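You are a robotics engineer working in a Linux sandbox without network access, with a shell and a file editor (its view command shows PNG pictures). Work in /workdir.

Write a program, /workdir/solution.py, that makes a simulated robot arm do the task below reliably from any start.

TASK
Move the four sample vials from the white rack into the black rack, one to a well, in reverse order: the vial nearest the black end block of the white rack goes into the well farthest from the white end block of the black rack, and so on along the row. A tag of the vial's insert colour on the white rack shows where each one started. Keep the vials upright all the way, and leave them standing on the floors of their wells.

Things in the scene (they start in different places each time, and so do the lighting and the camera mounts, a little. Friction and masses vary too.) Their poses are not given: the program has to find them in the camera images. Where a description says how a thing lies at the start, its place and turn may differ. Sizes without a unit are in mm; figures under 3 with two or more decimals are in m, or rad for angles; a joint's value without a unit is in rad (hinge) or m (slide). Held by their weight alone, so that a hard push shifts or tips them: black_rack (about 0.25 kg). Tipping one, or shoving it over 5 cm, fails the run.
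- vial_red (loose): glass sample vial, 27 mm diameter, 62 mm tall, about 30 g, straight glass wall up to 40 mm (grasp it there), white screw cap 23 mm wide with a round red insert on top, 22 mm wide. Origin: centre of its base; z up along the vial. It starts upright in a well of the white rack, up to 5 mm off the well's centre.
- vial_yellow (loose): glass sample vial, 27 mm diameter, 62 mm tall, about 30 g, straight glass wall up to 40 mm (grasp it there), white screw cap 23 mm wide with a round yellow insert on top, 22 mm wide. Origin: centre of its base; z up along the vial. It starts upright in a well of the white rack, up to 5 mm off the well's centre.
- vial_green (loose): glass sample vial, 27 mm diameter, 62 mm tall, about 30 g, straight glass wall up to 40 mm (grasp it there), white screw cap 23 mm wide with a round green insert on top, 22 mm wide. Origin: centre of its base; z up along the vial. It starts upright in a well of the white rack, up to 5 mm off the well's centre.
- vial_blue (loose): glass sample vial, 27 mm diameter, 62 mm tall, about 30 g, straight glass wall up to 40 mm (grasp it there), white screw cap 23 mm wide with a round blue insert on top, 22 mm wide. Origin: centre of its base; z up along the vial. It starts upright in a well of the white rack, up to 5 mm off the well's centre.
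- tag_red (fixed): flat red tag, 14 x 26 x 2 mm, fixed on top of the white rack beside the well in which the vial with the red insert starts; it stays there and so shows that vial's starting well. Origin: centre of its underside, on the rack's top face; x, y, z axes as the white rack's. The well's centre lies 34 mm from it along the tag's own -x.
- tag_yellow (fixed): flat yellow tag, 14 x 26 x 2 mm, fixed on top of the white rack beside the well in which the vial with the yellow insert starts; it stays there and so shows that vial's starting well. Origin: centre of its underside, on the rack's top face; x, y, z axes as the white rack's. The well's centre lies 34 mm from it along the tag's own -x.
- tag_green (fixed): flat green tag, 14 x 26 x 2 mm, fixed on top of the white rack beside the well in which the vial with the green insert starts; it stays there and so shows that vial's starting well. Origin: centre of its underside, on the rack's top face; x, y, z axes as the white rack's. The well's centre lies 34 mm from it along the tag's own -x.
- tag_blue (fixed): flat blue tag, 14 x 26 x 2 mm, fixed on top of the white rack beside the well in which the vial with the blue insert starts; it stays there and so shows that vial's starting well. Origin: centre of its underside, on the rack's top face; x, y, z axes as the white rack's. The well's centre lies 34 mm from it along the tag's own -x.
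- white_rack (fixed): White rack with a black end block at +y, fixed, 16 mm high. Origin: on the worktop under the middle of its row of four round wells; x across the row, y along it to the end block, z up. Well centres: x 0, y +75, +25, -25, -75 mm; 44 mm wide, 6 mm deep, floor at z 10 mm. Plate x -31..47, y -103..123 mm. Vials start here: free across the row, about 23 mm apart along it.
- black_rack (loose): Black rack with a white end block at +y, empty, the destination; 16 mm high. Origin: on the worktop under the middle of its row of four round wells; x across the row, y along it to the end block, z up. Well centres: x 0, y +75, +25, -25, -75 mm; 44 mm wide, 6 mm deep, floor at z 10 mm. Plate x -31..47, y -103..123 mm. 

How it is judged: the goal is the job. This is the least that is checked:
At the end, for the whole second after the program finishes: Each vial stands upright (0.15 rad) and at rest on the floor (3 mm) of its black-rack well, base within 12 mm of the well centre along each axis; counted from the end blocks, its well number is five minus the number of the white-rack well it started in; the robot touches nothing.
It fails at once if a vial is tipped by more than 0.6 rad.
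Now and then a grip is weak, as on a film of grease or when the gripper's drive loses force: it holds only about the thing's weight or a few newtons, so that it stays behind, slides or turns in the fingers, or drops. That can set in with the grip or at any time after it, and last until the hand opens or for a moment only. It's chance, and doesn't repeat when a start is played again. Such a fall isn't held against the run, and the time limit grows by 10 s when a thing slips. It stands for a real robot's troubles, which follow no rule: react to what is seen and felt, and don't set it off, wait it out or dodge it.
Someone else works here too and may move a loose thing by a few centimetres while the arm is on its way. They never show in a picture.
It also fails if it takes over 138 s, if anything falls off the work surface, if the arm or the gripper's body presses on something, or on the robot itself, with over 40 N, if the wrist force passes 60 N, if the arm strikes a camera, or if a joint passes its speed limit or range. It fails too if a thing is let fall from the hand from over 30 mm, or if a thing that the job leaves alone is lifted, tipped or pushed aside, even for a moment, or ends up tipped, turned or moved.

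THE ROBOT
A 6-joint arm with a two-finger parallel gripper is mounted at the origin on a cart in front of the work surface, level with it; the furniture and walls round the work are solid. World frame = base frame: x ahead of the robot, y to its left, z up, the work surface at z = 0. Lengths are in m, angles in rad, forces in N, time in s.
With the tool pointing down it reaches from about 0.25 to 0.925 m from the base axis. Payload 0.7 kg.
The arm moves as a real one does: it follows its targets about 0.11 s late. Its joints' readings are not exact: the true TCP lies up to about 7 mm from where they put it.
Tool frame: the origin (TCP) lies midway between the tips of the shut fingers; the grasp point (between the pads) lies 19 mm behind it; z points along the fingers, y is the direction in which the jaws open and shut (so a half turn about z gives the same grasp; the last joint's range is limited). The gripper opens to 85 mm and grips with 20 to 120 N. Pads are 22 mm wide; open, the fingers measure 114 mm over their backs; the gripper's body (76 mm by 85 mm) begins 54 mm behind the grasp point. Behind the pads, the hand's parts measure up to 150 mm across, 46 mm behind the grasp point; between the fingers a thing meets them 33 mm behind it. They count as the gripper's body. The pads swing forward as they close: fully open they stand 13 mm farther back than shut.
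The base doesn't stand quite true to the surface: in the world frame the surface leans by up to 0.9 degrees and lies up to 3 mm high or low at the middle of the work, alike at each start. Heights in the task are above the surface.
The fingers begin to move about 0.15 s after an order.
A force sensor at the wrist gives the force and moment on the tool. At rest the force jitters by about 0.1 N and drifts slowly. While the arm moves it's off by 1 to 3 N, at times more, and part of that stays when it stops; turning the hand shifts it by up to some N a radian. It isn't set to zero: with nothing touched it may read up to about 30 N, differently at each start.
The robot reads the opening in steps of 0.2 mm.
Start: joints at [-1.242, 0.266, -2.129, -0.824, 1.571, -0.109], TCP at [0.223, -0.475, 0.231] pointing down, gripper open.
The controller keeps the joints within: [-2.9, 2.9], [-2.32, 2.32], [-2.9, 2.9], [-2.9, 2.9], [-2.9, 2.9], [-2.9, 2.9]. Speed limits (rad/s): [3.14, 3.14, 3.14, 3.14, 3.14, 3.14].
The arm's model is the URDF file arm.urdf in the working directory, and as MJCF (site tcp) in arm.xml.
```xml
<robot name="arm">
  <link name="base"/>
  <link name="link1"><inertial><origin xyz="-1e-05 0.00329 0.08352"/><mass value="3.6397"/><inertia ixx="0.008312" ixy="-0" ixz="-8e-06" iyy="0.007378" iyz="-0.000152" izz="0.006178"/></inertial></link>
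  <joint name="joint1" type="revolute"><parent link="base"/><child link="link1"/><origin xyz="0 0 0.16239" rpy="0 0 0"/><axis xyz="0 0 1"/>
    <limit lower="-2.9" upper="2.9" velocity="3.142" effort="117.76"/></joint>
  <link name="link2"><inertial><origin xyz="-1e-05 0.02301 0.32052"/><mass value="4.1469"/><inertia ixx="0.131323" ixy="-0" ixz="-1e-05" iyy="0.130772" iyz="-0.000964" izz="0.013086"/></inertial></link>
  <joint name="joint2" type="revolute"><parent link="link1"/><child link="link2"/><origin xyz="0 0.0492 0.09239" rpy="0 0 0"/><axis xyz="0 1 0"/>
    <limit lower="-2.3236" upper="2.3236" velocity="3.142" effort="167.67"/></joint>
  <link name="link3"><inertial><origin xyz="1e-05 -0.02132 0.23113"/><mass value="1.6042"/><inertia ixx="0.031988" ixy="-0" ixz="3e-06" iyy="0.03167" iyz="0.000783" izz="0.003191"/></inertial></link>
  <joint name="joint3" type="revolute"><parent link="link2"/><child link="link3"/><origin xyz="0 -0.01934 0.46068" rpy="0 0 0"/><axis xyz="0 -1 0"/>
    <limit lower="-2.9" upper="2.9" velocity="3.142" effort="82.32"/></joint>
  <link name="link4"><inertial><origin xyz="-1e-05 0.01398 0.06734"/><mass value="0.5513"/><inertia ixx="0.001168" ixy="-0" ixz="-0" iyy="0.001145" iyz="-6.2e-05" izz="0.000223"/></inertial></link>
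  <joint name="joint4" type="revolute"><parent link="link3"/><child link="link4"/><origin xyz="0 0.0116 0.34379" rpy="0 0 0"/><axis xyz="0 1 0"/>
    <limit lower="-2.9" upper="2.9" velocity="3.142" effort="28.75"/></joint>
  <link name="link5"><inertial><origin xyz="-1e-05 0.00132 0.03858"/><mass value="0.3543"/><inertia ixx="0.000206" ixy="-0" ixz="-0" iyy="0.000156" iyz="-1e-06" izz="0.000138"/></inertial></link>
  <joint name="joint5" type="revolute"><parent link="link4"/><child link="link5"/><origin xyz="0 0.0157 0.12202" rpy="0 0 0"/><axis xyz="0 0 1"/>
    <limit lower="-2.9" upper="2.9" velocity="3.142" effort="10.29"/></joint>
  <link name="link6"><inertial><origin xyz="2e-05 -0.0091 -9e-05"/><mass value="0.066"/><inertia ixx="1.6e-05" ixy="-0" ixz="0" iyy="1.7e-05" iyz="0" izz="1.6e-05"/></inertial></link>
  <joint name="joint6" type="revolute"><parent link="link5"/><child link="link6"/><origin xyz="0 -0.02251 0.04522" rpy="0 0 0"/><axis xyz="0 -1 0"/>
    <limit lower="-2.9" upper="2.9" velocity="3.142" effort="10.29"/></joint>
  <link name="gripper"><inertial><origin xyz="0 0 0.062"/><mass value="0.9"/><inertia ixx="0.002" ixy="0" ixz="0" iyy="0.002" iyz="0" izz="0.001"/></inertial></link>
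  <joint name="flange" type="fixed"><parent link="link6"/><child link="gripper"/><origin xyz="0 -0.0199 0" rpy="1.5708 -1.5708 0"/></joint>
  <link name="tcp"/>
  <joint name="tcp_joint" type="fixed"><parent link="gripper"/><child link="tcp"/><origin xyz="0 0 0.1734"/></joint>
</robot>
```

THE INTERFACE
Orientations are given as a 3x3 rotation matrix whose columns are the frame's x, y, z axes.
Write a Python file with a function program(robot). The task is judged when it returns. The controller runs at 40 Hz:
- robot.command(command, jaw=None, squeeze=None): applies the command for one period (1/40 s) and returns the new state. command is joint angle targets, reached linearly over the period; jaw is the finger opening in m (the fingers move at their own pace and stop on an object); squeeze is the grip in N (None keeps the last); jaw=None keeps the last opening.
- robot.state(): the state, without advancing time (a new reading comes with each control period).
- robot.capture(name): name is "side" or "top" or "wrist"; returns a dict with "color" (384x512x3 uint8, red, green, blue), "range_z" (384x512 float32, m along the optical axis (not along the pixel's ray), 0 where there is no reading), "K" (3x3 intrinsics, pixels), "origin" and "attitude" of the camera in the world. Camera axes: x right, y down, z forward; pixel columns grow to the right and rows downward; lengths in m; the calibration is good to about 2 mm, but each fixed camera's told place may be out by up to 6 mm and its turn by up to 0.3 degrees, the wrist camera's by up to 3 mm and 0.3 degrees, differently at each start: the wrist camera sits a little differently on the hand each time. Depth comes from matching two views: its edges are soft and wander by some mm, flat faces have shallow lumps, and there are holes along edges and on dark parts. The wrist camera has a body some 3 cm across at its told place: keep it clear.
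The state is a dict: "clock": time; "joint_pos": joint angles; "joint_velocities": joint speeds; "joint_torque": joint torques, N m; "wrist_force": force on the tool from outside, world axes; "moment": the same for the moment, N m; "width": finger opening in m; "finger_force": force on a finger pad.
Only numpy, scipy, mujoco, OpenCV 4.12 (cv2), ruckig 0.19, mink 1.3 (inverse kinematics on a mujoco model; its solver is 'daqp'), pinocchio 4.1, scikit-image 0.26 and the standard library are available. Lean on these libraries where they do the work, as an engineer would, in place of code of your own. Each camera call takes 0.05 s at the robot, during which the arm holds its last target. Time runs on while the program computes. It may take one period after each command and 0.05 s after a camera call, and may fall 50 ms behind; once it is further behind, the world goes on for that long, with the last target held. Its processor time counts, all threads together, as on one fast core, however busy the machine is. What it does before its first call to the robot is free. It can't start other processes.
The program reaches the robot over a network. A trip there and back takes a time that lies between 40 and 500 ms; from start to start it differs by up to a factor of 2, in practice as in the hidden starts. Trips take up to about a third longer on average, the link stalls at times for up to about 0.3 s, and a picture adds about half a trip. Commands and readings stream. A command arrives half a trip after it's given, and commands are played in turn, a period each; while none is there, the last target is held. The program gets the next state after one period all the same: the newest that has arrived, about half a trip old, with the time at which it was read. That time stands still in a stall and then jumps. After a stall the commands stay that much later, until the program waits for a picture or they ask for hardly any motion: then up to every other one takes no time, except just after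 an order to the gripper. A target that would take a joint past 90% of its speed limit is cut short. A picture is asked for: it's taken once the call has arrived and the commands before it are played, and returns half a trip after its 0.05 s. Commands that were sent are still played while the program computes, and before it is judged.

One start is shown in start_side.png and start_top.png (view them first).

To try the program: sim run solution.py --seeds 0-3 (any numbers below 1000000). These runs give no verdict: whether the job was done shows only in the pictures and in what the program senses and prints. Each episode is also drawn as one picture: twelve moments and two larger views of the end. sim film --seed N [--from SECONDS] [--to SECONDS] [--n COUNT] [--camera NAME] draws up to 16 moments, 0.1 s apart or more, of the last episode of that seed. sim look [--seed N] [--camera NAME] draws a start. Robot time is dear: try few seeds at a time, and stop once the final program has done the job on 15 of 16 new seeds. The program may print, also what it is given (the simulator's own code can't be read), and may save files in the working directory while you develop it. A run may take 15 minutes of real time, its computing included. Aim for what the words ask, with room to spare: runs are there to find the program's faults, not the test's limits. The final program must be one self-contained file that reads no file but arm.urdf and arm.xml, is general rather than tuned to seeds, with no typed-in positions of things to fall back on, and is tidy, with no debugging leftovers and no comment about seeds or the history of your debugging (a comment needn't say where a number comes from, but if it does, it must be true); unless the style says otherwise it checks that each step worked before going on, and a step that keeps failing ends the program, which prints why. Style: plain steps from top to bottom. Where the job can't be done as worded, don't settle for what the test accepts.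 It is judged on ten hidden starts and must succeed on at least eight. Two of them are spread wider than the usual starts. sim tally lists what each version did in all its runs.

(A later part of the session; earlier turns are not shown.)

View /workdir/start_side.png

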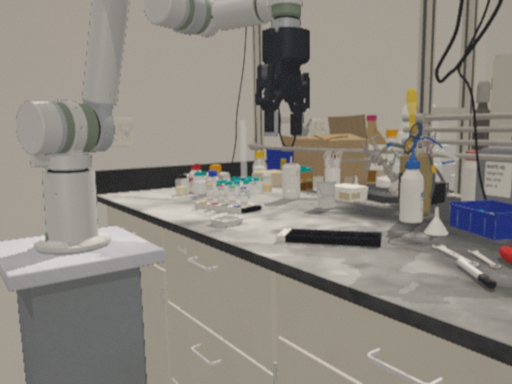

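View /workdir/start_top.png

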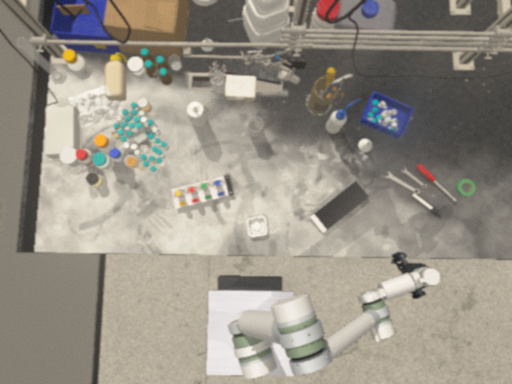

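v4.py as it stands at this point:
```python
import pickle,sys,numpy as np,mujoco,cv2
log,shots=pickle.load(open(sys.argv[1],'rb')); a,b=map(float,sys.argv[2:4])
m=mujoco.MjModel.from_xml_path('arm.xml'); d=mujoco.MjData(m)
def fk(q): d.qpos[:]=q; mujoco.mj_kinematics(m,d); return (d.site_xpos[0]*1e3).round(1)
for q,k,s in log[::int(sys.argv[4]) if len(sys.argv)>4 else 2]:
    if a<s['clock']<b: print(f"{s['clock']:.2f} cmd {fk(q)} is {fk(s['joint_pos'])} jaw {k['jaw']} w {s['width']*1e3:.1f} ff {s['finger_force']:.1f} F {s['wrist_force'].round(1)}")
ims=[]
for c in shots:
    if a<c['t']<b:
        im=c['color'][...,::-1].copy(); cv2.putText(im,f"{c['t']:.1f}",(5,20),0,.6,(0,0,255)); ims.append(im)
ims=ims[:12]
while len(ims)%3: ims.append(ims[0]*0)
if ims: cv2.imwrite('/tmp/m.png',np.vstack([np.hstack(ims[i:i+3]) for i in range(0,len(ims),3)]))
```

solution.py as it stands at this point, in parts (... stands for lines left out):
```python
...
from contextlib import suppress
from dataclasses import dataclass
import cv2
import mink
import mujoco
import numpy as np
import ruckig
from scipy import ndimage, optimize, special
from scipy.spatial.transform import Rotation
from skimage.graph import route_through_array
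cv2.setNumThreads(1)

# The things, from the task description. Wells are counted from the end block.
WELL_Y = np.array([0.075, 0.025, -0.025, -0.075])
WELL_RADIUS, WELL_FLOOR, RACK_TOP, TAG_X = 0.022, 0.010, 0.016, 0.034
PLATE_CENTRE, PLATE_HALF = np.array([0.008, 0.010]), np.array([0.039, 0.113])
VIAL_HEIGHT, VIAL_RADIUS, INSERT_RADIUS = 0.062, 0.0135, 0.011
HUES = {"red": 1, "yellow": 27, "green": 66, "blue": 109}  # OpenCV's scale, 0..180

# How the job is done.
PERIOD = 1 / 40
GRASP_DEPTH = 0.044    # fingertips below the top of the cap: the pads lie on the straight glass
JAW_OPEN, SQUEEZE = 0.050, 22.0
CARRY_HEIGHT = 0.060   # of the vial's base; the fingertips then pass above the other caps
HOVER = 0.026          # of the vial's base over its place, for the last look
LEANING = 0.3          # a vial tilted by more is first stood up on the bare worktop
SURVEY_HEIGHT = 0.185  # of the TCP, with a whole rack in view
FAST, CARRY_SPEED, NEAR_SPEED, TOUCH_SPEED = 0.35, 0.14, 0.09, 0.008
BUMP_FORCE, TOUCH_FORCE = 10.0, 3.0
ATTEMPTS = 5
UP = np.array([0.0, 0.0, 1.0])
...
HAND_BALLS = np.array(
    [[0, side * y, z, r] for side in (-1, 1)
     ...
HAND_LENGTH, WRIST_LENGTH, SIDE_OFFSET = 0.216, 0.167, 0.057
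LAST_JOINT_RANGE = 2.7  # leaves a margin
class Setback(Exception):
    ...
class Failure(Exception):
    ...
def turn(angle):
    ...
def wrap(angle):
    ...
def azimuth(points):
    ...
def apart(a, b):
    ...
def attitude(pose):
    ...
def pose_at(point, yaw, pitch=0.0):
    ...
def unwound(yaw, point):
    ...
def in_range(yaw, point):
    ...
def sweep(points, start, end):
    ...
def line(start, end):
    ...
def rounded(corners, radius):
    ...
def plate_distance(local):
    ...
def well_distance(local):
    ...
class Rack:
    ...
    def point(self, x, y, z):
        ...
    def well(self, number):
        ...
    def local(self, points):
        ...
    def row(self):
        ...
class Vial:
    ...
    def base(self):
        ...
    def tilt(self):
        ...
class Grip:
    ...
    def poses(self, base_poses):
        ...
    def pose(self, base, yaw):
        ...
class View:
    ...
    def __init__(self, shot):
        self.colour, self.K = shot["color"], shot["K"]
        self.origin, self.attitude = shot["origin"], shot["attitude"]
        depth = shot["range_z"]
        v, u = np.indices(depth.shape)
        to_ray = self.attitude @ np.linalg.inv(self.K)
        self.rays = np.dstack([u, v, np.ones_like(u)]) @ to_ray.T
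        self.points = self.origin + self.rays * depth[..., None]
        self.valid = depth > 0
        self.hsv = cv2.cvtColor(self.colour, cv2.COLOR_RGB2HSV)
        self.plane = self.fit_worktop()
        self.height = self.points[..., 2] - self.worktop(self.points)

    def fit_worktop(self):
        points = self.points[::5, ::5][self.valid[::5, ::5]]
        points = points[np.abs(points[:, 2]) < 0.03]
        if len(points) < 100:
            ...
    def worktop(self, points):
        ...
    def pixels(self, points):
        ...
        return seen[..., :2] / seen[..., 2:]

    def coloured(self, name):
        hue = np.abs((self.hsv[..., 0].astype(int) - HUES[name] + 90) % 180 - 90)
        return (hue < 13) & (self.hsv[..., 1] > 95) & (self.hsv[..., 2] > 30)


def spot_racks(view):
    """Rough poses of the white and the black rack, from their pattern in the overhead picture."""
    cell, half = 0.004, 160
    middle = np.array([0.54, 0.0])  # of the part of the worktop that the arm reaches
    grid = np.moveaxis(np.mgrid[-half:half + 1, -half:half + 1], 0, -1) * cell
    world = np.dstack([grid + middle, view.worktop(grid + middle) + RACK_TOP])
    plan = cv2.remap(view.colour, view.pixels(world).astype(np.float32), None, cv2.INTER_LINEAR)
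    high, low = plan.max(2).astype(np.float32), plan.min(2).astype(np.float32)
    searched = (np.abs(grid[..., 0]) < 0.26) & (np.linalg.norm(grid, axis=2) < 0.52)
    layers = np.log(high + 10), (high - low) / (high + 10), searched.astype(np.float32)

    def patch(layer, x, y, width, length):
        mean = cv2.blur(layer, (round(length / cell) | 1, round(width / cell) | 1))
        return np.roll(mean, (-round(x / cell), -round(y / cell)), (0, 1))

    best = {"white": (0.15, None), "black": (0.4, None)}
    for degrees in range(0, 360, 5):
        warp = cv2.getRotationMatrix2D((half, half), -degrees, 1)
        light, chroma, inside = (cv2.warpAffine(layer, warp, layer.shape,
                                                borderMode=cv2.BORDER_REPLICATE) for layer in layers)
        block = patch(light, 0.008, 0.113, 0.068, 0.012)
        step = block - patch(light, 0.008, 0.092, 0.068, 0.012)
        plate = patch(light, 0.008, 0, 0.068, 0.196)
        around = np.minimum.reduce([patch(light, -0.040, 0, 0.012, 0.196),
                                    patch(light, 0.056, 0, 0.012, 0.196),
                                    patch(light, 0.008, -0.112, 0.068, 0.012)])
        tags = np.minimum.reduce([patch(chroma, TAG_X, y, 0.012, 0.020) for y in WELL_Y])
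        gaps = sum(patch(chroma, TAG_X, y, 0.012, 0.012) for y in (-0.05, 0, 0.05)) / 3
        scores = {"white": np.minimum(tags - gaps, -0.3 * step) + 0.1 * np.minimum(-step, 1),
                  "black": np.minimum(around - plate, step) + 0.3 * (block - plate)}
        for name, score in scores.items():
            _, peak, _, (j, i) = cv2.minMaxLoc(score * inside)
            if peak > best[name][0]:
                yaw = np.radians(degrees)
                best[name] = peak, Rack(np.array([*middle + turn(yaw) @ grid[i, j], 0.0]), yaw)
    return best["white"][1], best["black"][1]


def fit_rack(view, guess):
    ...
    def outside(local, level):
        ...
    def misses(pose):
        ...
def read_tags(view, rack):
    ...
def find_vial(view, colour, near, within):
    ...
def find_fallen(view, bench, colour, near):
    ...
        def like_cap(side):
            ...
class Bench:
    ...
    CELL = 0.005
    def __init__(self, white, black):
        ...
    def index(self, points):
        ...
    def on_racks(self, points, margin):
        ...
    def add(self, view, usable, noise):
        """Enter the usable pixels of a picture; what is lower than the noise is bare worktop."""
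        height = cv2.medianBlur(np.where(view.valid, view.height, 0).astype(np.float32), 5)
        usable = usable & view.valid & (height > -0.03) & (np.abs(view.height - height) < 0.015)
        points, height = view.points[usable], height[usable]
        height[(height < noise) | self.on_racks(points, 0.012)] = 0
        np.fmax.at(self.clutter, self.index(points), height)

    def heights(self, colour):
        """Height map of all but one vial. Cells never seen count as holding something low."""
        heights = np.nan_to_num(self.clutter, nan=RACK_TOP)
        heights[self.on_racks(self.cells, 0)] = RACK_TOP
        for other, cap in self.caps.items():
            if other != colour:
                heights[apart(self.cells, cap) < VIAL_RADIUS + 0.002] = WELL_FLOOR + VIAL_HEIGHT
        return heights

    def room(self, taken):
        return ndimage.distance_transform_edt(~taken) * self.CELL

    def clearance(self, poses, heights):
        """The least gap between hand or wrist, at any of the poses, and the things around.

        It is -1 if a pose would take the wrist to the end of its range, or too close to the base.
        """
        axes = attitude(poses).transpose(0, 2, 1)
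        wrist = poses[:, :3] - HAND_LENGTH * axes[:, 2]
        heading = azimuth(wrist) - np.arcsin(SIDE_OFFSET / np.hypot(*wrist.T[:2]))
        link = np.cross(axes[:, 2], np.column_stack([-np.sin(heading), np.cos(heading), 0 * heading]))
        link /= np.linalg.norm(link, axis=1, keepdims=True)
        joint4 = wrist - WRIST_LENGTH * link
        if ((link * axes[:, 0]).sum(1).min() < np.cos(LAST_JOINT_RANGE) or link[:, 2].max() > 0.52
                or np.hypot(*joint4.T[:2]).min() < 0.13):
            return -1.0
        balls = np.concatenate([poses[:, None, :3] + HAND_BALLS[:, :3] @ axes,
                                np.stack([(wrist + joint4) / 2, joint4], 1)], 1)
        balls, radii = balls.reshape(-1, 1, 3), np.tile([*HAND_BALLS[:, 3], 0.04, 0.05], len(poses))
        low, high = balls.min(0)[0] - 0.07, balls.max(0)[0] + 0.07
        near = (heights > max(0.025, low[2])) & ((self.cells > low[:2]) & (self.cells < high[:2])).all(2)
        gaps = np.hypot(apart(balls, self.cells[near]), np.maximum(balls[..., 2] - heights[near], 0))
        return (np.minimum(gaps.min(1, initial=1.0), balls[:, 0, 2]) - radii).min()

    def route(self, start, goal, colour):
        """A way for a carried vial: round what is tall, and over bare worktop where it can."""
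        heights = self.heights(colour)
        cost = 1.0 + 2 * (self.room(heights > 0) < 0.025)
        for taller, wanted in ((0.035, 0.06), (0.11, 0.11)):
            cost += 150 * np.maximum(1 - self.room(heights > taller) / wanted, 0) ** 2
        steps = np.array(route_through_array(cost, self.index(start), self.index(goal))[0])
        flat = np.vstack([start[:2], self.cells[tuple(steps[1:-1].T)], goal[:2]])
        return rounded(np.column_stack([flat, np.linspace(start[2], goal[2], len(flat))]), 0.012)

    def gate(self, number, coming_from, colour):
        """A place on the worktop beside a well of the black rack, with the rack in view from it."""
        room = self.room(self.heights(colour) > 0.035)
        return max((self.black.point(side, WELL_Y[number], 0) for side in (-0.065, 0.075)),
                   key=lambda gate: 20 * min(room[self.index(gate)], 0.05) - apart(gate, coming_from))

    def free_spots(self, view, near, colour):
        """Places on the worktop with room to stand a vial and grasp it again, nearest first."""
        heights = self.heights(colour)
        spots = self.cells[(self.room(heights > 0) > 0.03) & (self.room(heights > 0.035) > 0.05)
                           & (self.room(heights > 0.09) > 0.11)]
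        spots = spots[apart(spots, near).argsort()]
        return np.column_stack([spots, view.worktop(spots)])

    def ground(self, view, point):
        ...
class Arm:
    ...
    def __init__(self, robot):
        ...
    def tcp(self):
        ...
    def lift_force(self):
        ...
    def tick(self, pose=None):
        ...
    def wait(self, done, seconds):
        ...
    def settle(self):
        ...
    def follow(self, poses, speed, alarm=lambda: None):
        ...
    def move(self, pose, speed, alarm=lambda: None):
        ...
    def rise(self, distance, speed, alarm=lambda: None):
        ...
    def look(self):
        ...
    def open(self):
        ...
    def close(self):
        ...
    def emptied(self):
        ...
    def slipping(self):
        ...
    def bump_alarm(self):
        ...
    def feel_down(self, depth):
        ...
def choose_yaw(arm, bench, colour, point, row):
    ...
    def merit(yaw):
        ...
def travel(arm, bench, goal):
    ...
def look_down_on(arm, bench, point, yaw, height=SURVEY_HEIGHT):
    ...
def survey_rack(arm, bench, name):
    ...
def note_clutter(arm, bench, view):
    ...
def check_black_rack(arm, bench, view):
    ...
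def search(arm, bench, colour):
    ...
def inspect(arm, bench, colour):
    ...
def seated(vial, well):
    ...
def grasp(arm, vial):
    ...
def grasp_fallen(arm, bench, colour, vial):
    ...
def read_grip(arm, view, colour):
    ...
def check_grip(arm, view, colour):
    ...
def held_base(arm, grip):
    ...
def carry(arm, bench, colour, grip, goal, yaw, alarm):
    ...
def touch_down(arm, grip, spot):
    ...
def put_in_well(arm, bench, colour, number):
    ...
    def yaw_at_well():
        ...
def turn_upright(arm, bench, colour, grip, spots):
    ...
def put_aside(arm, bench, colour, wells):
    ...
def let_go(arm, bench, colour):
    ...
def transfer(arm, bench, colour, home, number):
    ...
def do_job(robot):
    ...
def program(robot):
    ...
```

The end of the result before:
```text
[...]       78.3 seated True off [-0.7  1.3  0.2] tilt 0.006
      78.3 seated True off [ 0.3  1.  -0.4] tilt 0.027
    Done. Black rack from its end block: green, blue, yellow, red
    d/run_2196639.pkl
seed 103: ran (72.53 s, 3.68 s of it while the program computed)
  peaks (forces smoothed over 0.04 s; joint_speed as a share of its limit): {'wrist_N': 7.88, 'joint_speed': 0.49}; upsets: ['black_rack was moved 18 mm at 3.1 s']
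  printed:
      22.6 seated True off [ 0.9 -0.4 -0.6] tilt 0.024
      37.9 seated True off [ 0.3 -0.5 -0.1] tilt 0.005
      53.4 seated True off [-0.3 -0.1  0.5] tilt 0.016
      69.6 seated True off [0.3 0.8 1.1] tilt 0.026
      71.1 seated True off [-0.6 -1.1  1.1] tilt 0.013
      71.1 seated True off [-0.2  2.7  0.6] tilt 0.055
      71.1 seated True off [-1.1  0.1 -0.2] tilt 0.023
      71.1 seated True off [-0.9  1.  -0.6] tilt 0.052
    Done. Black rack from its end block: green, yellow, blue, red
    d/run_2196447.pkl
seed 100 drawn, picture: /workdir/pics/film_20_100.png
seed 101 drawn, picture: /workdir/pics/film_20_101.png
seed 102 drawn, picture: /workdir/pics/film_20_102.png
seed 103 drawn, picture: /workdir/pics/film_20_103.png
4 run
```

```bash
cd /workdir; cat > t3.py <<'E'
import pickle,glob,sys,os
os.environ['OMP_NUM_THREADS']='1';os.environ['OPENBLAS_NUM_THREADS']='1'
from solution import *
from multiprocessing import Pool
m=mujoco.MjModel.from_xml_path('arm.xml'); d=mujoco.MjData(m)
def one(f):
    rng=np.random.default_rng(0)
    log,shots=pickle.load(open(f,'rb')); V=[View(c) for c in shots]
    w,b=spot_racks(V[0]); black=fit_rack(V[1],b); white=fit_rack(V[3],w); out=[];st={c:[] for c in HUES}
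    for c,v in zip(shots[4:],V[4:]):
        for col in HUES:
            for r in (white,black):
                x=find_vial(v,col,r.origin,.15)
                if x:
                    h=v.hsv[v.valid&(np.linalg.norm(v.points-x.cap,axis=2)<.008)].astype(int); h[:,0]=(h[:,0]-HUES[col]+90)%180-90
                    st[col].append(np.percentile(h,[3,97],axis=0))
        q=min(log,key=lambda l:abs(l[2]['clock']-c['t']))[0]; d.qpos[:]=q; mujoco.mj_kinematics(m,d); p=d.site_xpos[0].copy()
        if plate_distance(black.local(p))>.055: continue
        k=np.argmin([apart(black.well(i),p) for i in range(4)])
        for _ in range(2):
            a=rng.uniform(0,6.3); g=Rack(black.origin+[*(rng.uniform(.015,.045)*np.array([np.cos(a),np.sin(a)])),0],black.yaw+rng.uniform(-.25,.25))
            r=fit_rack(v,g); e=apart(r.well(k),black.well(k))*1e3 if r else -1; out.append(e)
            if e>3 or e<0: print(f,round(c['t'],1),'err',round(e,1),(black.local(p)*1e3).round(),round(p[2],3))
    bench=Bench(white,black); bench.add(V[0],(apart(V[0].points,np.array([.222,-.475]))>.15)&(V[0].points[...,0]>.25),.025)
    for v in V[1:4]: bench.add(v,np.arange(384)[:,None]<215,.007)
    im=cv2.applyColorMap(np.clip(bench.heights(None)/.12*255,0,255).astype(np.uint8),cv2.COLORMAP_TURBO); im=cv2.resize(im,None,fx=3,fy=3,interpolation=0)
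    for q,k,s in log:
        if k['jaw']==0:
            d.qpos[:]=q; mujoco.mj_kinematics(m,d); i=((d.site_xpos[0][:2]-[.2,-.7])/.005*3+1).astype(int); im[i[0],i[1]]=255
    return out,{c:(np.array(s)[:,0].min(0),np.array(s)[:,1].max(0)) for c,s in st.items()},im[::-1,::-1][30:,100:-100]
fs=[f for f in sorted(glob.glob('d/run_*')) if f>'d/run_2196' or f<'d/run_2189']
R=Pool(4).map(one,fs); e=np.concatenate([r[0] for r in R]); print(len(e),(e<0).sum(),np.percentile(e[e>=0],[50,95,100]))
for c in HUES: print(c,np.min([r[1][c][0] for r in R],0),np.max([r[1][c][1] for r in R],0))
ims=[r[2] for r in R][-9:]; cv2.imwrite('/tmp/m.png',np.vstack([np.hstack(ims[i:i+3]) for i in (0,3,6)]))
E
python t3.py
```

View /tmp/m.png

```text
d/run_2187789.pkl 17.7 err -1 [  43. -139.] 0.078
d/run_2187789.pkl 17.7 err -1 [  43. -139.] 0.078
d/run_2187939.pkl 73.7 err -1 [-14. 150.] 0.083
d/run_2187939.pkl 73.7 err -1 [-14. 150.] 0.083
240 4 [0.62037238 1.16528295 1.91955039]
red [-1. 24. 90.] [ 21. 255. 253.]
yellow [-12.  33. 106.] [  4. 255. 255.]
green [-50.  26.  58.] [  4. 245. 235.]
blue [ -6. 108.  69.] [  4. 245. 254.]
```

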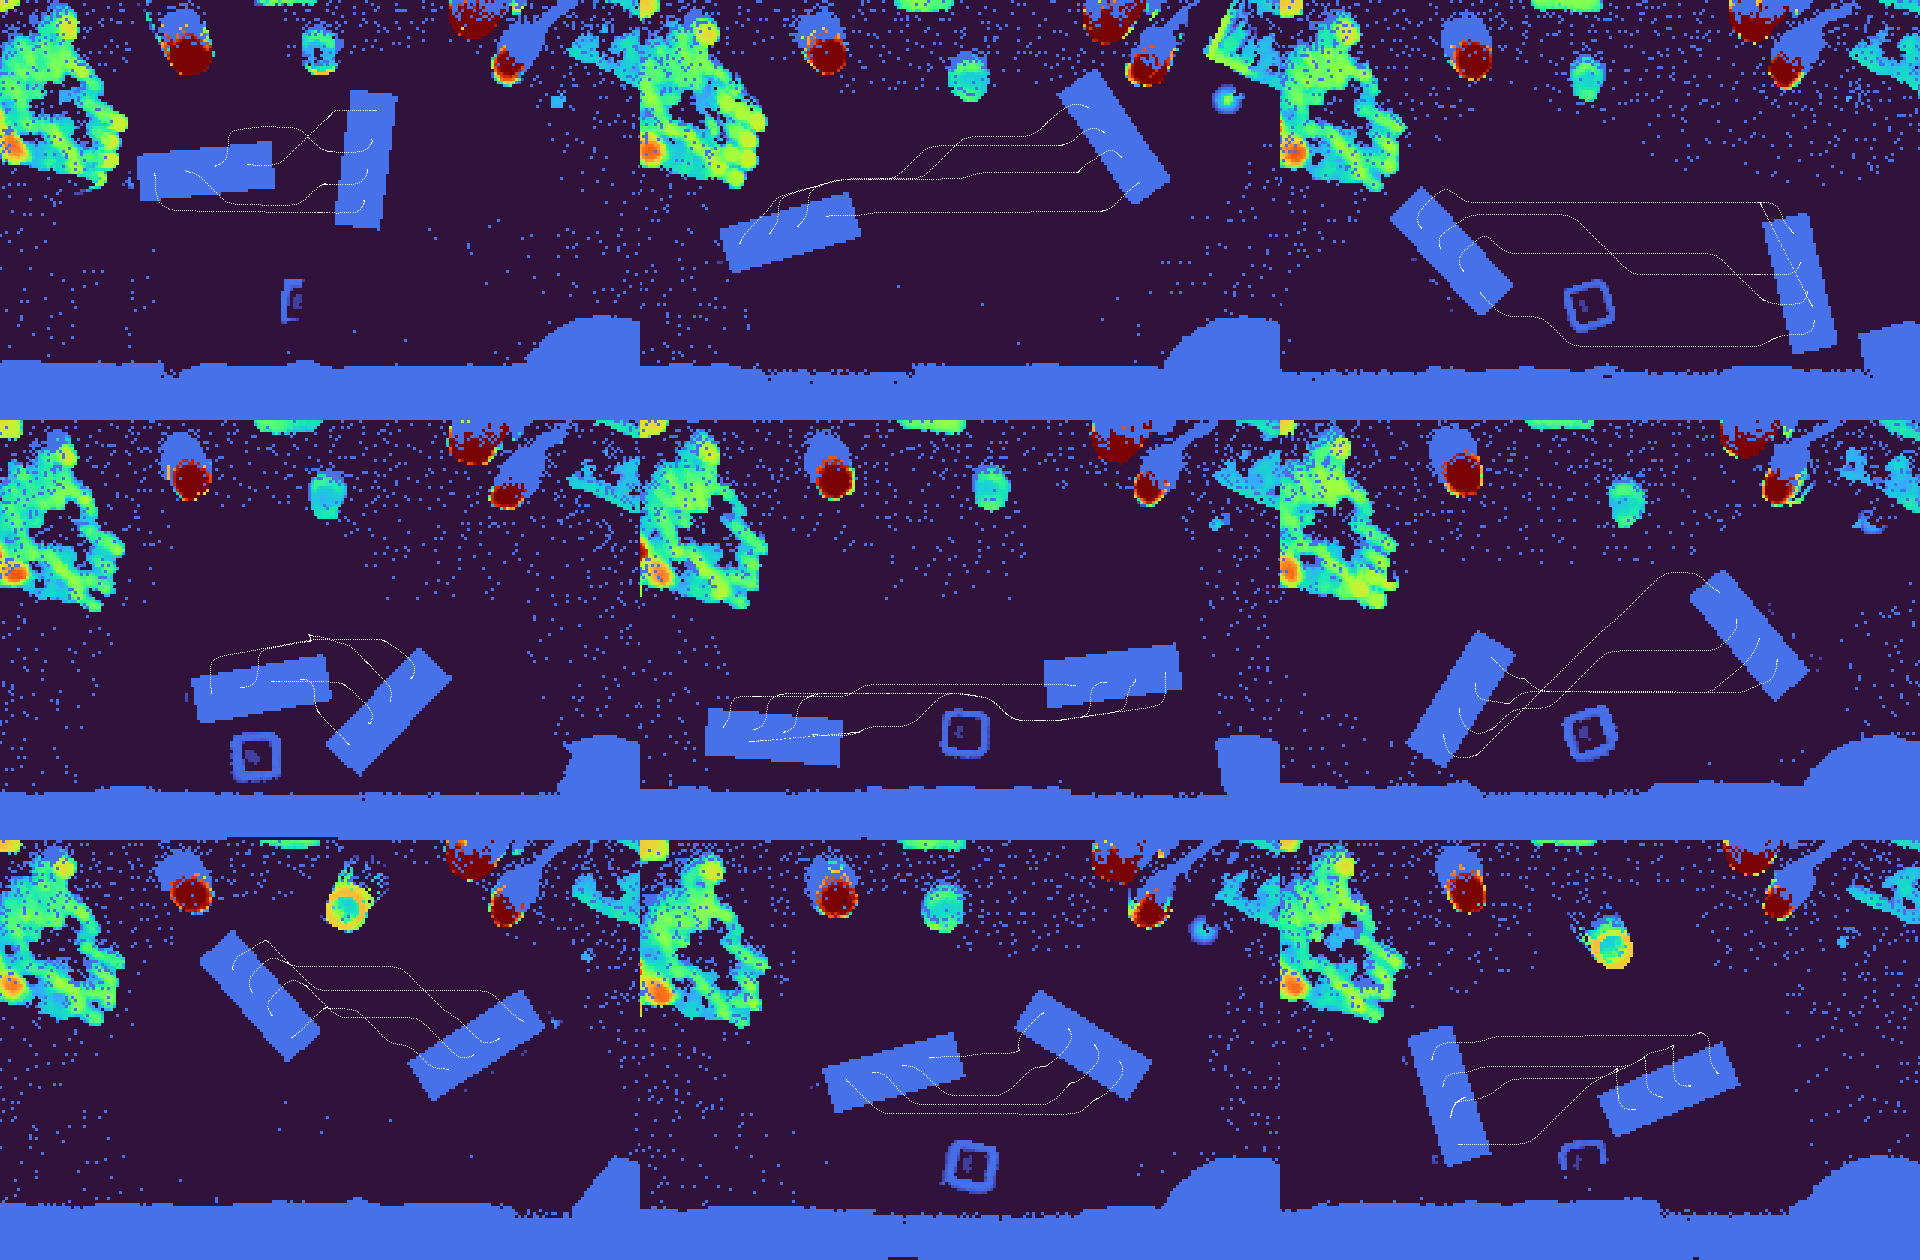

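```bash
cd /workdir; cat > t4.py <<'E'
import pickle,glob,sys,os
os.environ['OMP_NUM_THREADS']='1';os.environ['OPENBLAS_NUM_THREADS']='1'
from solution import *
from multiprocessing import Pool
def one(f):
    log,shots=pickle.load(open(f,'rb')); V=[View(c) for c in shots]
    w,b=spot_racks(V[0]); out=[]
    for c,v in zip(shots[3:],V[3:]):
        for col in HUES:
            for r in (w,b):
                x=find_vial(v,col,r.origin,.15)
                if x:
                    h=v.hsv[v.valid&(np.linalg.norm(v.points-x.cap,axis=2)<.008)].astype(int); h[:,0]=(h[:,0]-HUES[col]+90)%180-90
                    u,vv=v.pixels(x.cap).astype(int); P=np.pad(c['color'],((40,40),(40,40),(0,0)))
                    out.append((np.percentile(h[:,1],20),np.percentile(abs(h[:,0]),80),cv2.resize(P[vv:vv+80,u:u+80,::-1],(160,160)),col))
    return out
R=sum(Pool(4).map(one,sorted(glob.glob('d/run_*'))),[]); print(len(R))
A=sorted(R,key=lambda r:r[0])[:16]; B=sorted(R,key=lambda r:-r[1])[:8]
print([(int(a[0]),a[3]) for a in A]); print([(int(a[1]),a[3]) for a in B])
I=[a[2] for a in A+B]; cv2.imwrite('/tmp/m.png',np.vstack([np.hstack(I[i:i+8]) for i in (0,8,16)]))
E
python t4.py
```

View /tmp/m.png

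```text
498
[(35, 'yellow'), (35, 'green'), (47, 'red'), (48, 'green'), (50, 'yellow'), (112, 'blue'), (114, 'green'), (114, 'green'), (117, 'red'), (125, 'green'), (128, 'green'), (137, 'green'), (137, 'green'), (137, 'green'), (137, 'green'), (139, 'green')]
[(46, 'green'), (29, 'green'), (17, 'red'), (11, 'yellow'), (9, 'green'), (9, 'green'), (8, 'green'), (7, 'yellow')]
```

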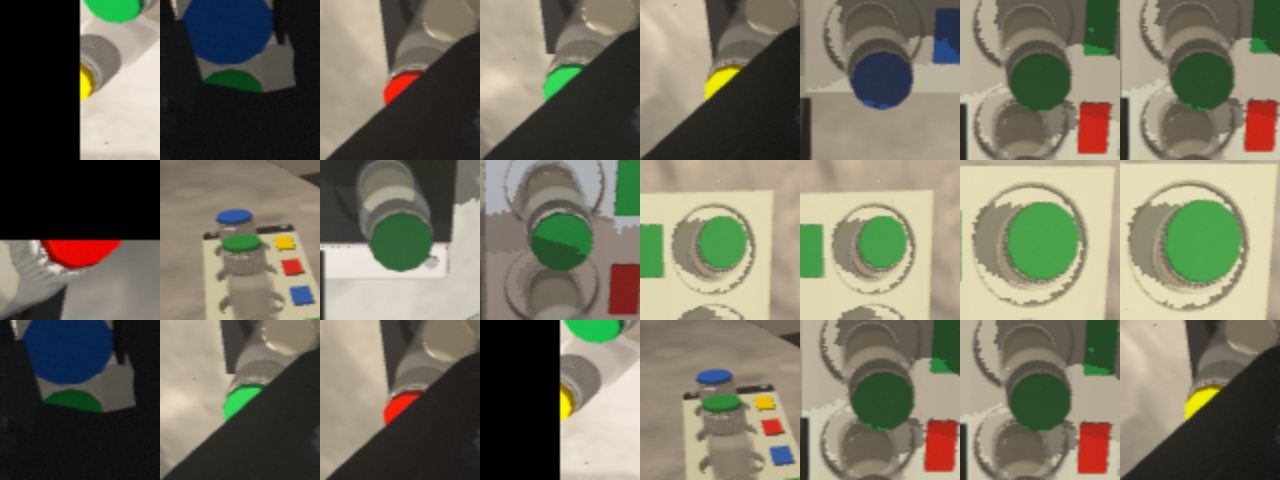

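```bash
cd /workdir; cat > t5.py <<'E'
import pickle,glob,sys,os
os.environ['OMP_NUM_THREADS']='1';os.environ['OPENBLAS_NUM_THREADS']='1'
from solution import *
from multiprocessing import Pool
def one(f):
    log,shots=pickle.load(open(f,'rb')); V=[View(c) for c in shots]
    w,b=spot_racks(V[0]); out=[]
    for c,v in zip(shots[3:],V[3:]):
        g=np.median(c['color'][::4,::4][(v.valid&(abs(v.height)<.003))[::4,::4]],0)
        hs2=cv2.cvtColor((c['color']*(g.min()/g)).astype(np.uint8),cv2.COLOR_RGB2HSV)
        for col in HUES:
            for r in (w,b):
                x=find_vial(v,col,r.origin,.15)
                if x:
                    d=np.linalg.norm(v.points-x.cap,axis=2); m=v.valid&(d<.008); u,vv=v.pixels(x.cap)
                    if not(20<u<490 and 20<vv<300) or (v.coloured(col)[m]).mean()<.9: continue
                    ring=v.valid&(d>.017)&(d<.025)
                    out.append((col,[[*np.percentile(h[m][:,1],[5]),*np.percentile((h[m][:,0].astype(int)-HUES[col]+90)%180-90,[5,95]),np.percentile(h[ring][:,1],80) if ring.any() else 0] for h in (v.hsv,hs2)]))
    return out
R=sum(Pool(4).map(one,sorted(glob.glob('d/run_*'))),[])
for c in HUES:
    a=np.array([r[1] for r in R if r[0]==c])
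    for k in (0,1): print(c,k,'Smin',np.percentile(a[:,k,0],[0,2]),'hue',a[:,k,1].min(),a[:,k,2].max(),'white S',np.percentile(a[:,k,3],[50,95,100]))
E
python t5.py
```

```text
red 0 Smin [168. 172.] hue -1.0 4.0 white S [45.   67.15 74.  ]
red 1 Smin [148.   152.06] hue -2.0 3.0 white S [16.  57.6 70. ]
yellow 0 Smin [189. 205.] hue -5.0 4.0 white S [ 45.   68.8 103.2]
yellow 1 Smin [183. 201.] hue -3.0 5.0 white S [16.  67.6 85. ]
green 0 Smin [ 84.6  116.42] hue -14.649999999999999 4.0 white S [43.5 59.  69. ]
green 1 Smin [ 78.85 123.06] hue -1.0 5.699999999999989 white S [16.5  61.45 80.  ]
blue 0 Smin [108.   133.38] hue -6.0 4.0 white S [43. 60. 64.]
blue 1 Smin [138. 157.] hue -4.0 4.0 white S [15. 64. 85.]
```

```bash
cd /workdir; python - <<'E'
s=open('solution.py').read()
def rep(a,b):
    global s
    assert s.count(a)==1,(s.count(a),a)
    s=s.replace(a,b)
def cut(start,end,new):
    global s
    i=s.index(start); j=s.index(end,i); s=s[:i]+new+s[j:]
rep('''HUES = {"red": 1, "yellow": 27, "green": 66, "blue": 109}  # OpenCV's scale, 0..180
''','''
# Hue and least saturation of the inserts and tags, on OpenCV's scales.
COLOURS = {"red": (0, 105), "yellow": (28, 115), "green": (68, 75), "blue": (109, 90)}
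''')
rep('''        self.hsv = cv2.cvtColor(self.colour, cv2.COLOR_RGB2HSV)
''','')
rep('''self.worktop(self.points)

''','''self.worktop(self.points)
        # The worktop is grey, so its colour shows the tint of the light.
        grey = np.median(self.colour[self.valid & (np.abs(self.height) < 0.003)][::20], axis=0) + 1
        self.hsv = cv2.cvtColor((self.colour * (grey.min() / grey)).astype(np.uint8), cv2.COLOR_RGB2HSV)

''')
cut("        hue = np.abs((self.hsv","\n\ndef spot_racks","""        hue, saturation = COLOURS[name]
        off = np.abs((self.hsv[..., 0].astype(int) - hue + 90) % 180 - 90)
        return (off < 14) & (self.hsv[..., 1] > saturation) & (self.hsv[..., 2] > 22)
""")
s=s.replace('in HUES','in COLOURS').replace('len(HUES)','len(COLOURS)')
cut('    def heights(self','    def clearance(self','''    def unseen(self):
        """Cells beyond the worktop's edge, or hidden behind something."""
        return ndimage.binary_opening(np.isnan(self.clutter), np.ones((5, 5)))

    def heights(self, colour):
        """Height map of everything but one vial."""
        heights = np.nan_to_num(self.clutter)
        heights[self.on_racks(self.cells, 0)] = RACK_TOP
        for other, cap in self.caps.items():
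            if other != colour:
                heights[apart(self.cells, cap) < VIAL_RADIUS + 0.002] = WELL_FLOOR + VIAL_HEIGHT
        return heights

    def distance_to(self, taken):
        return ndimage.distance_transform_edt(~taken) * self.CELL

    def room(self, heights):
        """Distance from what a carried vial could hit; tall things are in the hand's way sooner."""
        return np.minimum(self.distance_to(heights > 0.035), self.distance_to(heights > 0.10) - 0.06)

''')
cut('''        cost = 1.0 + 2''','        steps = np.array(route','''        cost = (1.0 + 3 * (self.distance_to(heights > 0) < 0.025)
                + 6 * np.maximum(1 - self.distance_to(self.unseen()) / 0.08, 0)
                + 150 * np.maximum(1 - self.room(heights) / 0.06, 0) ** 2)
''')
rep("room = self.room(self.heights(colour) > 0.035)","room = np.minimum(self.room(self.heights(colour)), self.distance_to(self.unseen()) + 0.01)")
cut('''        spots = self.cells[(self.room''','        spots = spots[apart','''        spots = self.cells[(self.distance_to(heights > 0) > 0.03) & (self.room(heights) > 0.05)
                           & (self.distance_to(self.unseen()) > 0.05)]
''')
open('solution.py','w').write(s)
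E
sed -i 's/HUES\[col\]/COLOURS[col][0]/; s/in HUES/in COLOURS/g' t3.py t4.py; python t4.py | head -1
cat > drop_tail.py <<'E'

_carry=carry; _n=[0]
def carry(arm,bench,colour,grip,goal,yaw,alarm):
    _n[0]+=1; at=DROPS.get(_n[0]); k=[0]
    def al():
        k[0]+=1
        if at is not None:
            if k[0]==at: arm.jaw=.030; print('drop',arm.state['clock'],arm.pose.round(3))
            if k[0]==at+6: arm.jaw=0.
        return alarm()
    try: _carry(arm,bench,colour,grip,goal,yaw,al)
    finally: arm.jaw=0.
E
(cat solution.py; echo 'DROPS={1:45,3:6,6:8}'; cat drop_tail.py dev_tail.py) > dev.py;  (cat solution.py; echo 'DROPS={1:12,3:14,6:70}'; cat drop_tail.py dev_tail.py) > dev2.py; sim run dev.py --seeds 104-104 > /tmp/a & sim run dev2.py --seeds 105-105 >/tmp/b; wait; cat /tmp/a /tmp/b | grep -v -e ' grasp' -e touch_down -e 'rack (' -e 'grip (array(.*1[678]\.[0-9 ]\])'
```

```text
499
seed 104: ran (129.98 s, 3.73 s of it while the program computed)
  peaks (forces smoothed over 0.04 s; joint_speed as a share of its limit): {'wrist_N': 16.79, 'joint_speed': 0.9}
  printed:
      9.4 seated False off [160.9 395.6   3.8] tilt 0.024
    drop 13.5583 [ 0.581  0.021  0.08  -1.11   0.   ]
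    14.1 s, yellow vial: the grip is weak; trying again
      14.4 grip None
      14.1-14.4 put_aside
      16.4-18.8 search
      18.8 seated False off [113.5 272.1   6. ] tilt 1.637
    18.6 s, yellow vial: it has fallen over; standing it up
      27.0 grip (array([-18.5,   0.5,   6.1]), 1.069)
      30.8 grip (array([-18.2,   1.1,   7. ]), 1.061)
      26.7-32.5 put_aside
      35.9 seated False off [115.  272.3  -7.6] tilt 0.002
    drop 42.3667 [ 0.374 -0.243  0.077 -2.117  0.   ]
    42.9 s, yellow vial: the grip is weak; trying again
      43.3 grip None
      42.9-43.3 put_aside
      45.9 seated False off [-56.7  36.5  -9.4] tilt 0.020
      56.4 seated True off [ 0.4 -0.3  0. ] tilt 0.020
      58.8 seated False off [103.  388.    4.5] tilt 0.011
    drop 62.0583 [ 0.557  0.148  0.082 -0.807  0.   ]
    62.6 s, red vial: the grip is weak; trying again
      62.9 grip None
      62.6-62.9 put_aside
      64.5-66.9 search
      66.9 seated False off [ 88.7 331.3   7.3] tilt 1.633
    66.7 s, red vial: it has fallen over; standing it up
      74.8 grip (array([-18.1,   0.7,   6.5]), 1.059)
      81.1 grip (array([-18.2,   1.1,   6.9]), 1.063)
      74.5-83.0 put_aside
      86.5 seated False off [ 69.4 316.6  -6.4] tilt 0.018
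      98.4 seated True off [-0.7  0.8  0.3] tilt 0.017
      100.7 seated False off [ 38.5 384.    5. ] tilt 0.027
      112.7 seated True off [ 0.1 -0.3  0.7] tilt 0.008
      115.1 seated False off [-22.  381.3   5.5] tilt 0.005
      127.0 seated True off [ 0.6 -0.   1. ] tilt 0.009
      128.5 seated True off [ 0.2 -1.9  0.9] tilt 0.011
      128.5 seated True off [ 0.1 -0.7  0.5] tilt 0.011
      128.5 seated True off [ 2.6 -0.8  0.2] tilt 0.057
      128.5 seated True off [-0.3  1.7 -0.2] tilt 0.033
    Done. Black rack from its end block: blue, green, red, yellow
    d/run_2200877.pkl
seed 104 drawn, picture: /workdir/pics/film_22_104.png
1 run
seed 105: stopped at 146.96 s: the program stopped with an error, or used up its computing time (146.96 s, 3.77 s of it while the program computed)
  peaks (forces smoothed over 0.04 s; joint_speed as a share of its limit): {'wrist_N': 14.81, 'joint_speed': 0.88}; upsets: ['black_rack was moved 29 mm at 2.1 s']
  printed:
    Traceback (most recent call last):
      File "/workdir/dev2.py", line 998, in program
        fn=f'd/run_{int(_tm.time()*10)%10000000}.pkl'; _pk.dump((rec.log,rec.shots),open(fn,'wb')); print(fn)
                                                       ~~~~~~~~^^^^^^^^^^^^^^^^^^^^^^^^^^^^^^^^^^^
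    OSError: [Errno 27] File too large
      9.3 seated False off [ 41.5 528.    5.5] tilt 0.007
    drop 13.325 [0.531 0.347 0.084 1.689 0.   ]
    13.9 s, blue vial: the grip is weak; trying again
      14.4 grip None
      13.9-14.4 put_aside
      16.0-18.5 search
      18.5 seated False off [-12.9 548.5   9.8] tilt 1.634
    18.4 s, blue vial: it has fallen over; standing it up
      26.7 grip (array([-10.4,   2.3,   4.1]), 1.057)
      32.7 grip (array([-10.5,   2.2,   4.7]), 1.059)
      26.3-34.1 put_aside
      37.5 seated False off [-22.8 549.1  -4.1] tilt 0.006
    drop 45.9917 [ 0.556 -0.187  0.079 -1.318  0.   ]
    46.5 s, blue vial: the grip is weak; trying again
      46.9 grip None
      46.5-46.9 put_aside
      48.1-50.5 search
      50.6 seated False off [19.9  3.4 12.7] tilt 1.493
    50.2 s, blue vial: it has fallen over; standing it up
      58.2 grip (array([-12.3,   3.8,  13.8]), 0.648)
      61.7 grip (array([-12.1,   4.5,  14.7]), 0.643)
      57.9-63.8 put_aside
      67.2 seated False off [ 73.6  13.6 -10.4] tilt 0.012
      77.4 seated True off [ 2.7 -0.7 -0.5] tilt 0.003
      79.9 seated False off [ 51.7 425.7   5.1] tilt 0.021
    drop 84.85 [ 0.501  0.12   0.081 -1.343  0.   ]
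    85.4 s, red vial: the grip is weak; trying again
      85.8 grip None
      85.4-85.8 put_aside
      87.0-89.7 search
      89.7 seated False off [ 32.  220.3   6.3] tilt 1.641
    89.4 s, red vial: it has fallen over; standing it up
      96.8 grip (array([-13.2,   4. ,  10.1]), 0.817)
      100.7 grip (array([-13. ,   4.2,  10.9]), 0.811)
      96.4-102.2 put_aside
      105.4 seated False off [ 26.9 217.6  -7.8] tilt 0.010
      116.8 seated True off [ 0.1  1.2 -0. ] tilt 0.019
      119.1 seated False off [ 65.4 328.8   4.4] tilt 0.014
      131.7 seated True off [0.6 1.6 0.5] tilt 0.016
      133.6 seated False off [ 78.7 230.3   3.8] tilt 0.004
      145.3 seated True off [2.2 3.  1. ] tilt 0.008
      146.9 seated True off [4.5 3.6 1.1] tilt 0.041
      146.9 seated True off [-0.3 -0.1  0.5] tilt 0.023
      146.9 seated True off [0.2 1.2 0.1] tilt 0.013
      146.9 seated True off [ 3.6  0.1 -0.6] tilt 0.015
    Done. Black rack from its end block: yellow, green, red, blue
seed 105 drawn, picture: /workdir/pics/film_21_105.png
1 run
```

```bash
cd /workdir; sim film --seed 104 --from 13.6 --to 14.8 --n 12 --camera wrist; sim film --seed 105 --from 84.9 --to 86.1 --n 12 --camera wrist;  python v4.py d/run_2200877.pkl 13.5 14.4 1; python - <<'E'
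import pickle,numpy as np
log,_=pickle.load(open('d/run_2200877.pkl','rb'))
last=-9
for q,k,s in log:
    v=abs(s['joint_velocities'])/3.14
    if v.max()>.6 and s['clock']>last+.3: last=s['clock']; print(round(last,1),v.round(2),s['joint_pos'].round(2))
E
ls -t pics | head -3
```

```text
picture: /workdir/pics/part_1_104.png
picture: /workdir/pics/part_2_105.png
13.51 cmd [586.   26.1  80.2] is [603.7  40.2  77.5] jaw 0.0 w 25.9 ff 23.5 F [  2.6 -10.7  10.4]
13.53 cmd [583.4  23.7  80.2] is [601.1  38.   77.5] jaw 0.0 w 25.9 ff 23.5 F [  2.5 -10.8  10.8]
13.56 cmd [580.9  21.3  80.2] is [598.4  35.8  77.6] jaw 0.0 w 25.9 ff 23.5 F [  2.6 -10.3  11. ]
13.58 cmd [578.4  18.9  80.1] is [595.7  33.6  77.6] jaw 0.03 w 25.9 ff 23.5 F [  3.2 -10.5  11.1]
13.61 cmd [575.9  16.4  80.1] is [593.   31.4  77.6] jaw 0.03 w 25.9 ff 23.5 F [  2.8 -10.5  10.6]
13.62 cmd [573.5  13.9  80.1] is [591.2  29.9  77.6] jaw 0.03 w 25.9 ff 23.5 F [  2.5 -10.1  11.1]
13.66 cmd [571.   11.4  80.1] is [587.7  26.8  77.6] jaw 0.03 w 25.9 ff 23.5 F [  3.3 -10.4  11.6]
13.68 cmd [568.5   8.9  80. ] is [585.1  24.5  77.6] jaw 0.03 w 25.9 ff 23.5 F [  3.3 -10.6  11.4]
13.71 cmd [566.1   6.5  80. ] is [582.6  22.1  77.6] jaw 0.03 w 25.9 ff 23.5 F [  2.8 -10.1  11.7]
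13.73 cmd [563.6   4.   80. ] is [580.   19.7  77.5] jaw 0.0 w 25.9 ff 23.5 F [  2.9 -10.4  11.4]
13.76 cmd [561.1   1.5  80. ] is [577.5  17.2  77.5] jaw 0.0 w 25.9 ff 23.5 F [  2.8 -10.3  11.2]
13.78 cmd [558.7  -1.   79.9] is [575.1  14.8  77.5] jaw 0.0 w 26.3 ff 9.4 F [  2.7 -10.5  11.5]
13.81 cmd [556.2  -3.5  79.9] is [572.6  12.3  77.5] jaw 0.0 w 29.0 ff 0.0 F [  2.6 -10.7  11.8]
13.83 cmd [553.8  -5.9  79.9] is [570.2   9.8  77.6] jaw 0.0 w 29.9 ff 0.0 F [  2.6 -10.6  11.8]
13.86 cmd [551.6  -8.2  79.9] is [567.8   7.3  77.6] jaw 0.0 w 29.9 ff 0.0 F [  2.5 -10.3  12. ]
13.88 cmd [549.5 -10.2  79.8] is [565.3   4.8  77.6] jaw 0.0 w 29.9 ff 0.0 F [  3.  -10.5  11.9]
13.91 cmd [547.7 -12.   79.8] is [562.8   2.4  77.6] jaw 0.0 w 30.1 ff 0.0 F [  3.2 -10.   10.6]
13.93 cmd [546.3 -13.5  79.8] is [ 5.603e+02 -1.000e-01  7.770e+01] jaw 0.0 w 29.4 ff 0.0 F [  3.2 -10.3  10.5]
13.96 cmd [545.2 -14.6  79.8] is [557.8  -2.6  77.8] jaw 0.0 w 26.5 ff 0.0 F [  2.8 -10.7  10.9]
13.98 cmd [544.4 -15.4  79.8] is [555.4  -4.9  78. ] jaw 0.0 w 23.0 ff 0.0 F [  2.3 -10.9  10.7]
14.01 cmd [543.9 -15.9  79.8] is [553.1  -7.2  78.1] jaw 0.0 w 19.2 ff 0.0 F [  2.1 -11.1  10.8]
14.03 cmd [543.6 -16.2  79.8] is [550.9  -9.3  78.3] jaw 0.0 w 15.4 ff 0.0 F [  2.7 -10.7  11.4]
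14.06 cmd [543.5 -16.3  79.8] is [549.  -11.2  78.5] jaw 0.0 w 11.6 ff 0.0 F [  2.1 -11.2  11.4]
14.08 cmd [543.5 -16.3  79.8] is [547.4 -12.8  78.6] jaw 0.0 w 8.0 ff 0.0 F [  2.4 -11.1  11.5]
14.11 cmd [543.5 -16.3  79.8] is [546.1 -14.1  78.8] jaw 0.0 w 4.2 ff 0.0 F [  2.4 -11.1  11.7]
14.13 cmd [543.5 -16.3  79.8] is [545.2 -15.1  79. ] jaw 0.0 w 0.9 ff 0.0 F [  2.3 -10.7  11.9]
14.16 cmd [543.5 -16.3  79.8] is [544.5 -15.8  79.1] jaw 0.0 w 0.2 ff 0.0 F [  2.2 -11.2  11.6]
14.18 cmd [543.5 -16.3  79.8] is [544.2 -16.1  79.2] jaw 0.0 w 0.0 ff 0.0 F [  2.4 -10.5  11.8]
14.21 cmd [543.5 -16.3  79.8] is [543.9 -16.5  79.4] jaw 0.0 w 0.0 ff 0.0 F [  2.3 -10.8  11.6]
14.23 cmd [543.5 -16.3  79.8] is [543.7 -16.6  79.5] jaw 0.0 w 0.0 ff 0.0 F [  2.5 -10.6  11.7]
14.26 cmd [543.5 -16.3  79.8] is [543.7 -16.6  79.5] jaw 0.0 w 0.0 ff 0.0 F [  2.4 -10.4  11.7]
28.1 [0.07 0.25 0.13 0.63 0.16 0.11] [-0.24  0.75 -2.49 -1.98  1.83  2.52]
34.3 [0.   0.17 0.34 0.63 0.01 0.47] [ 0.25  0.78 -1.72 -0.31  0.85  2.38]
79.3 [0.07 0.15 0.08 0.61 0.21 0.53] [-0.25  0.84 -2.47 -1.95  2.37 -1.28]
79.6 [0.01 0.14 0.25 0.9  0.03 0.59] [-0.29  0.67 -2.31 -1.13  2.5  -1.89]
part_2_105.png
part_1_104.png
film_21_105.png
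```

View /workdir/pics/part_1_104.png

View /workdir/pics/part_2_105.png

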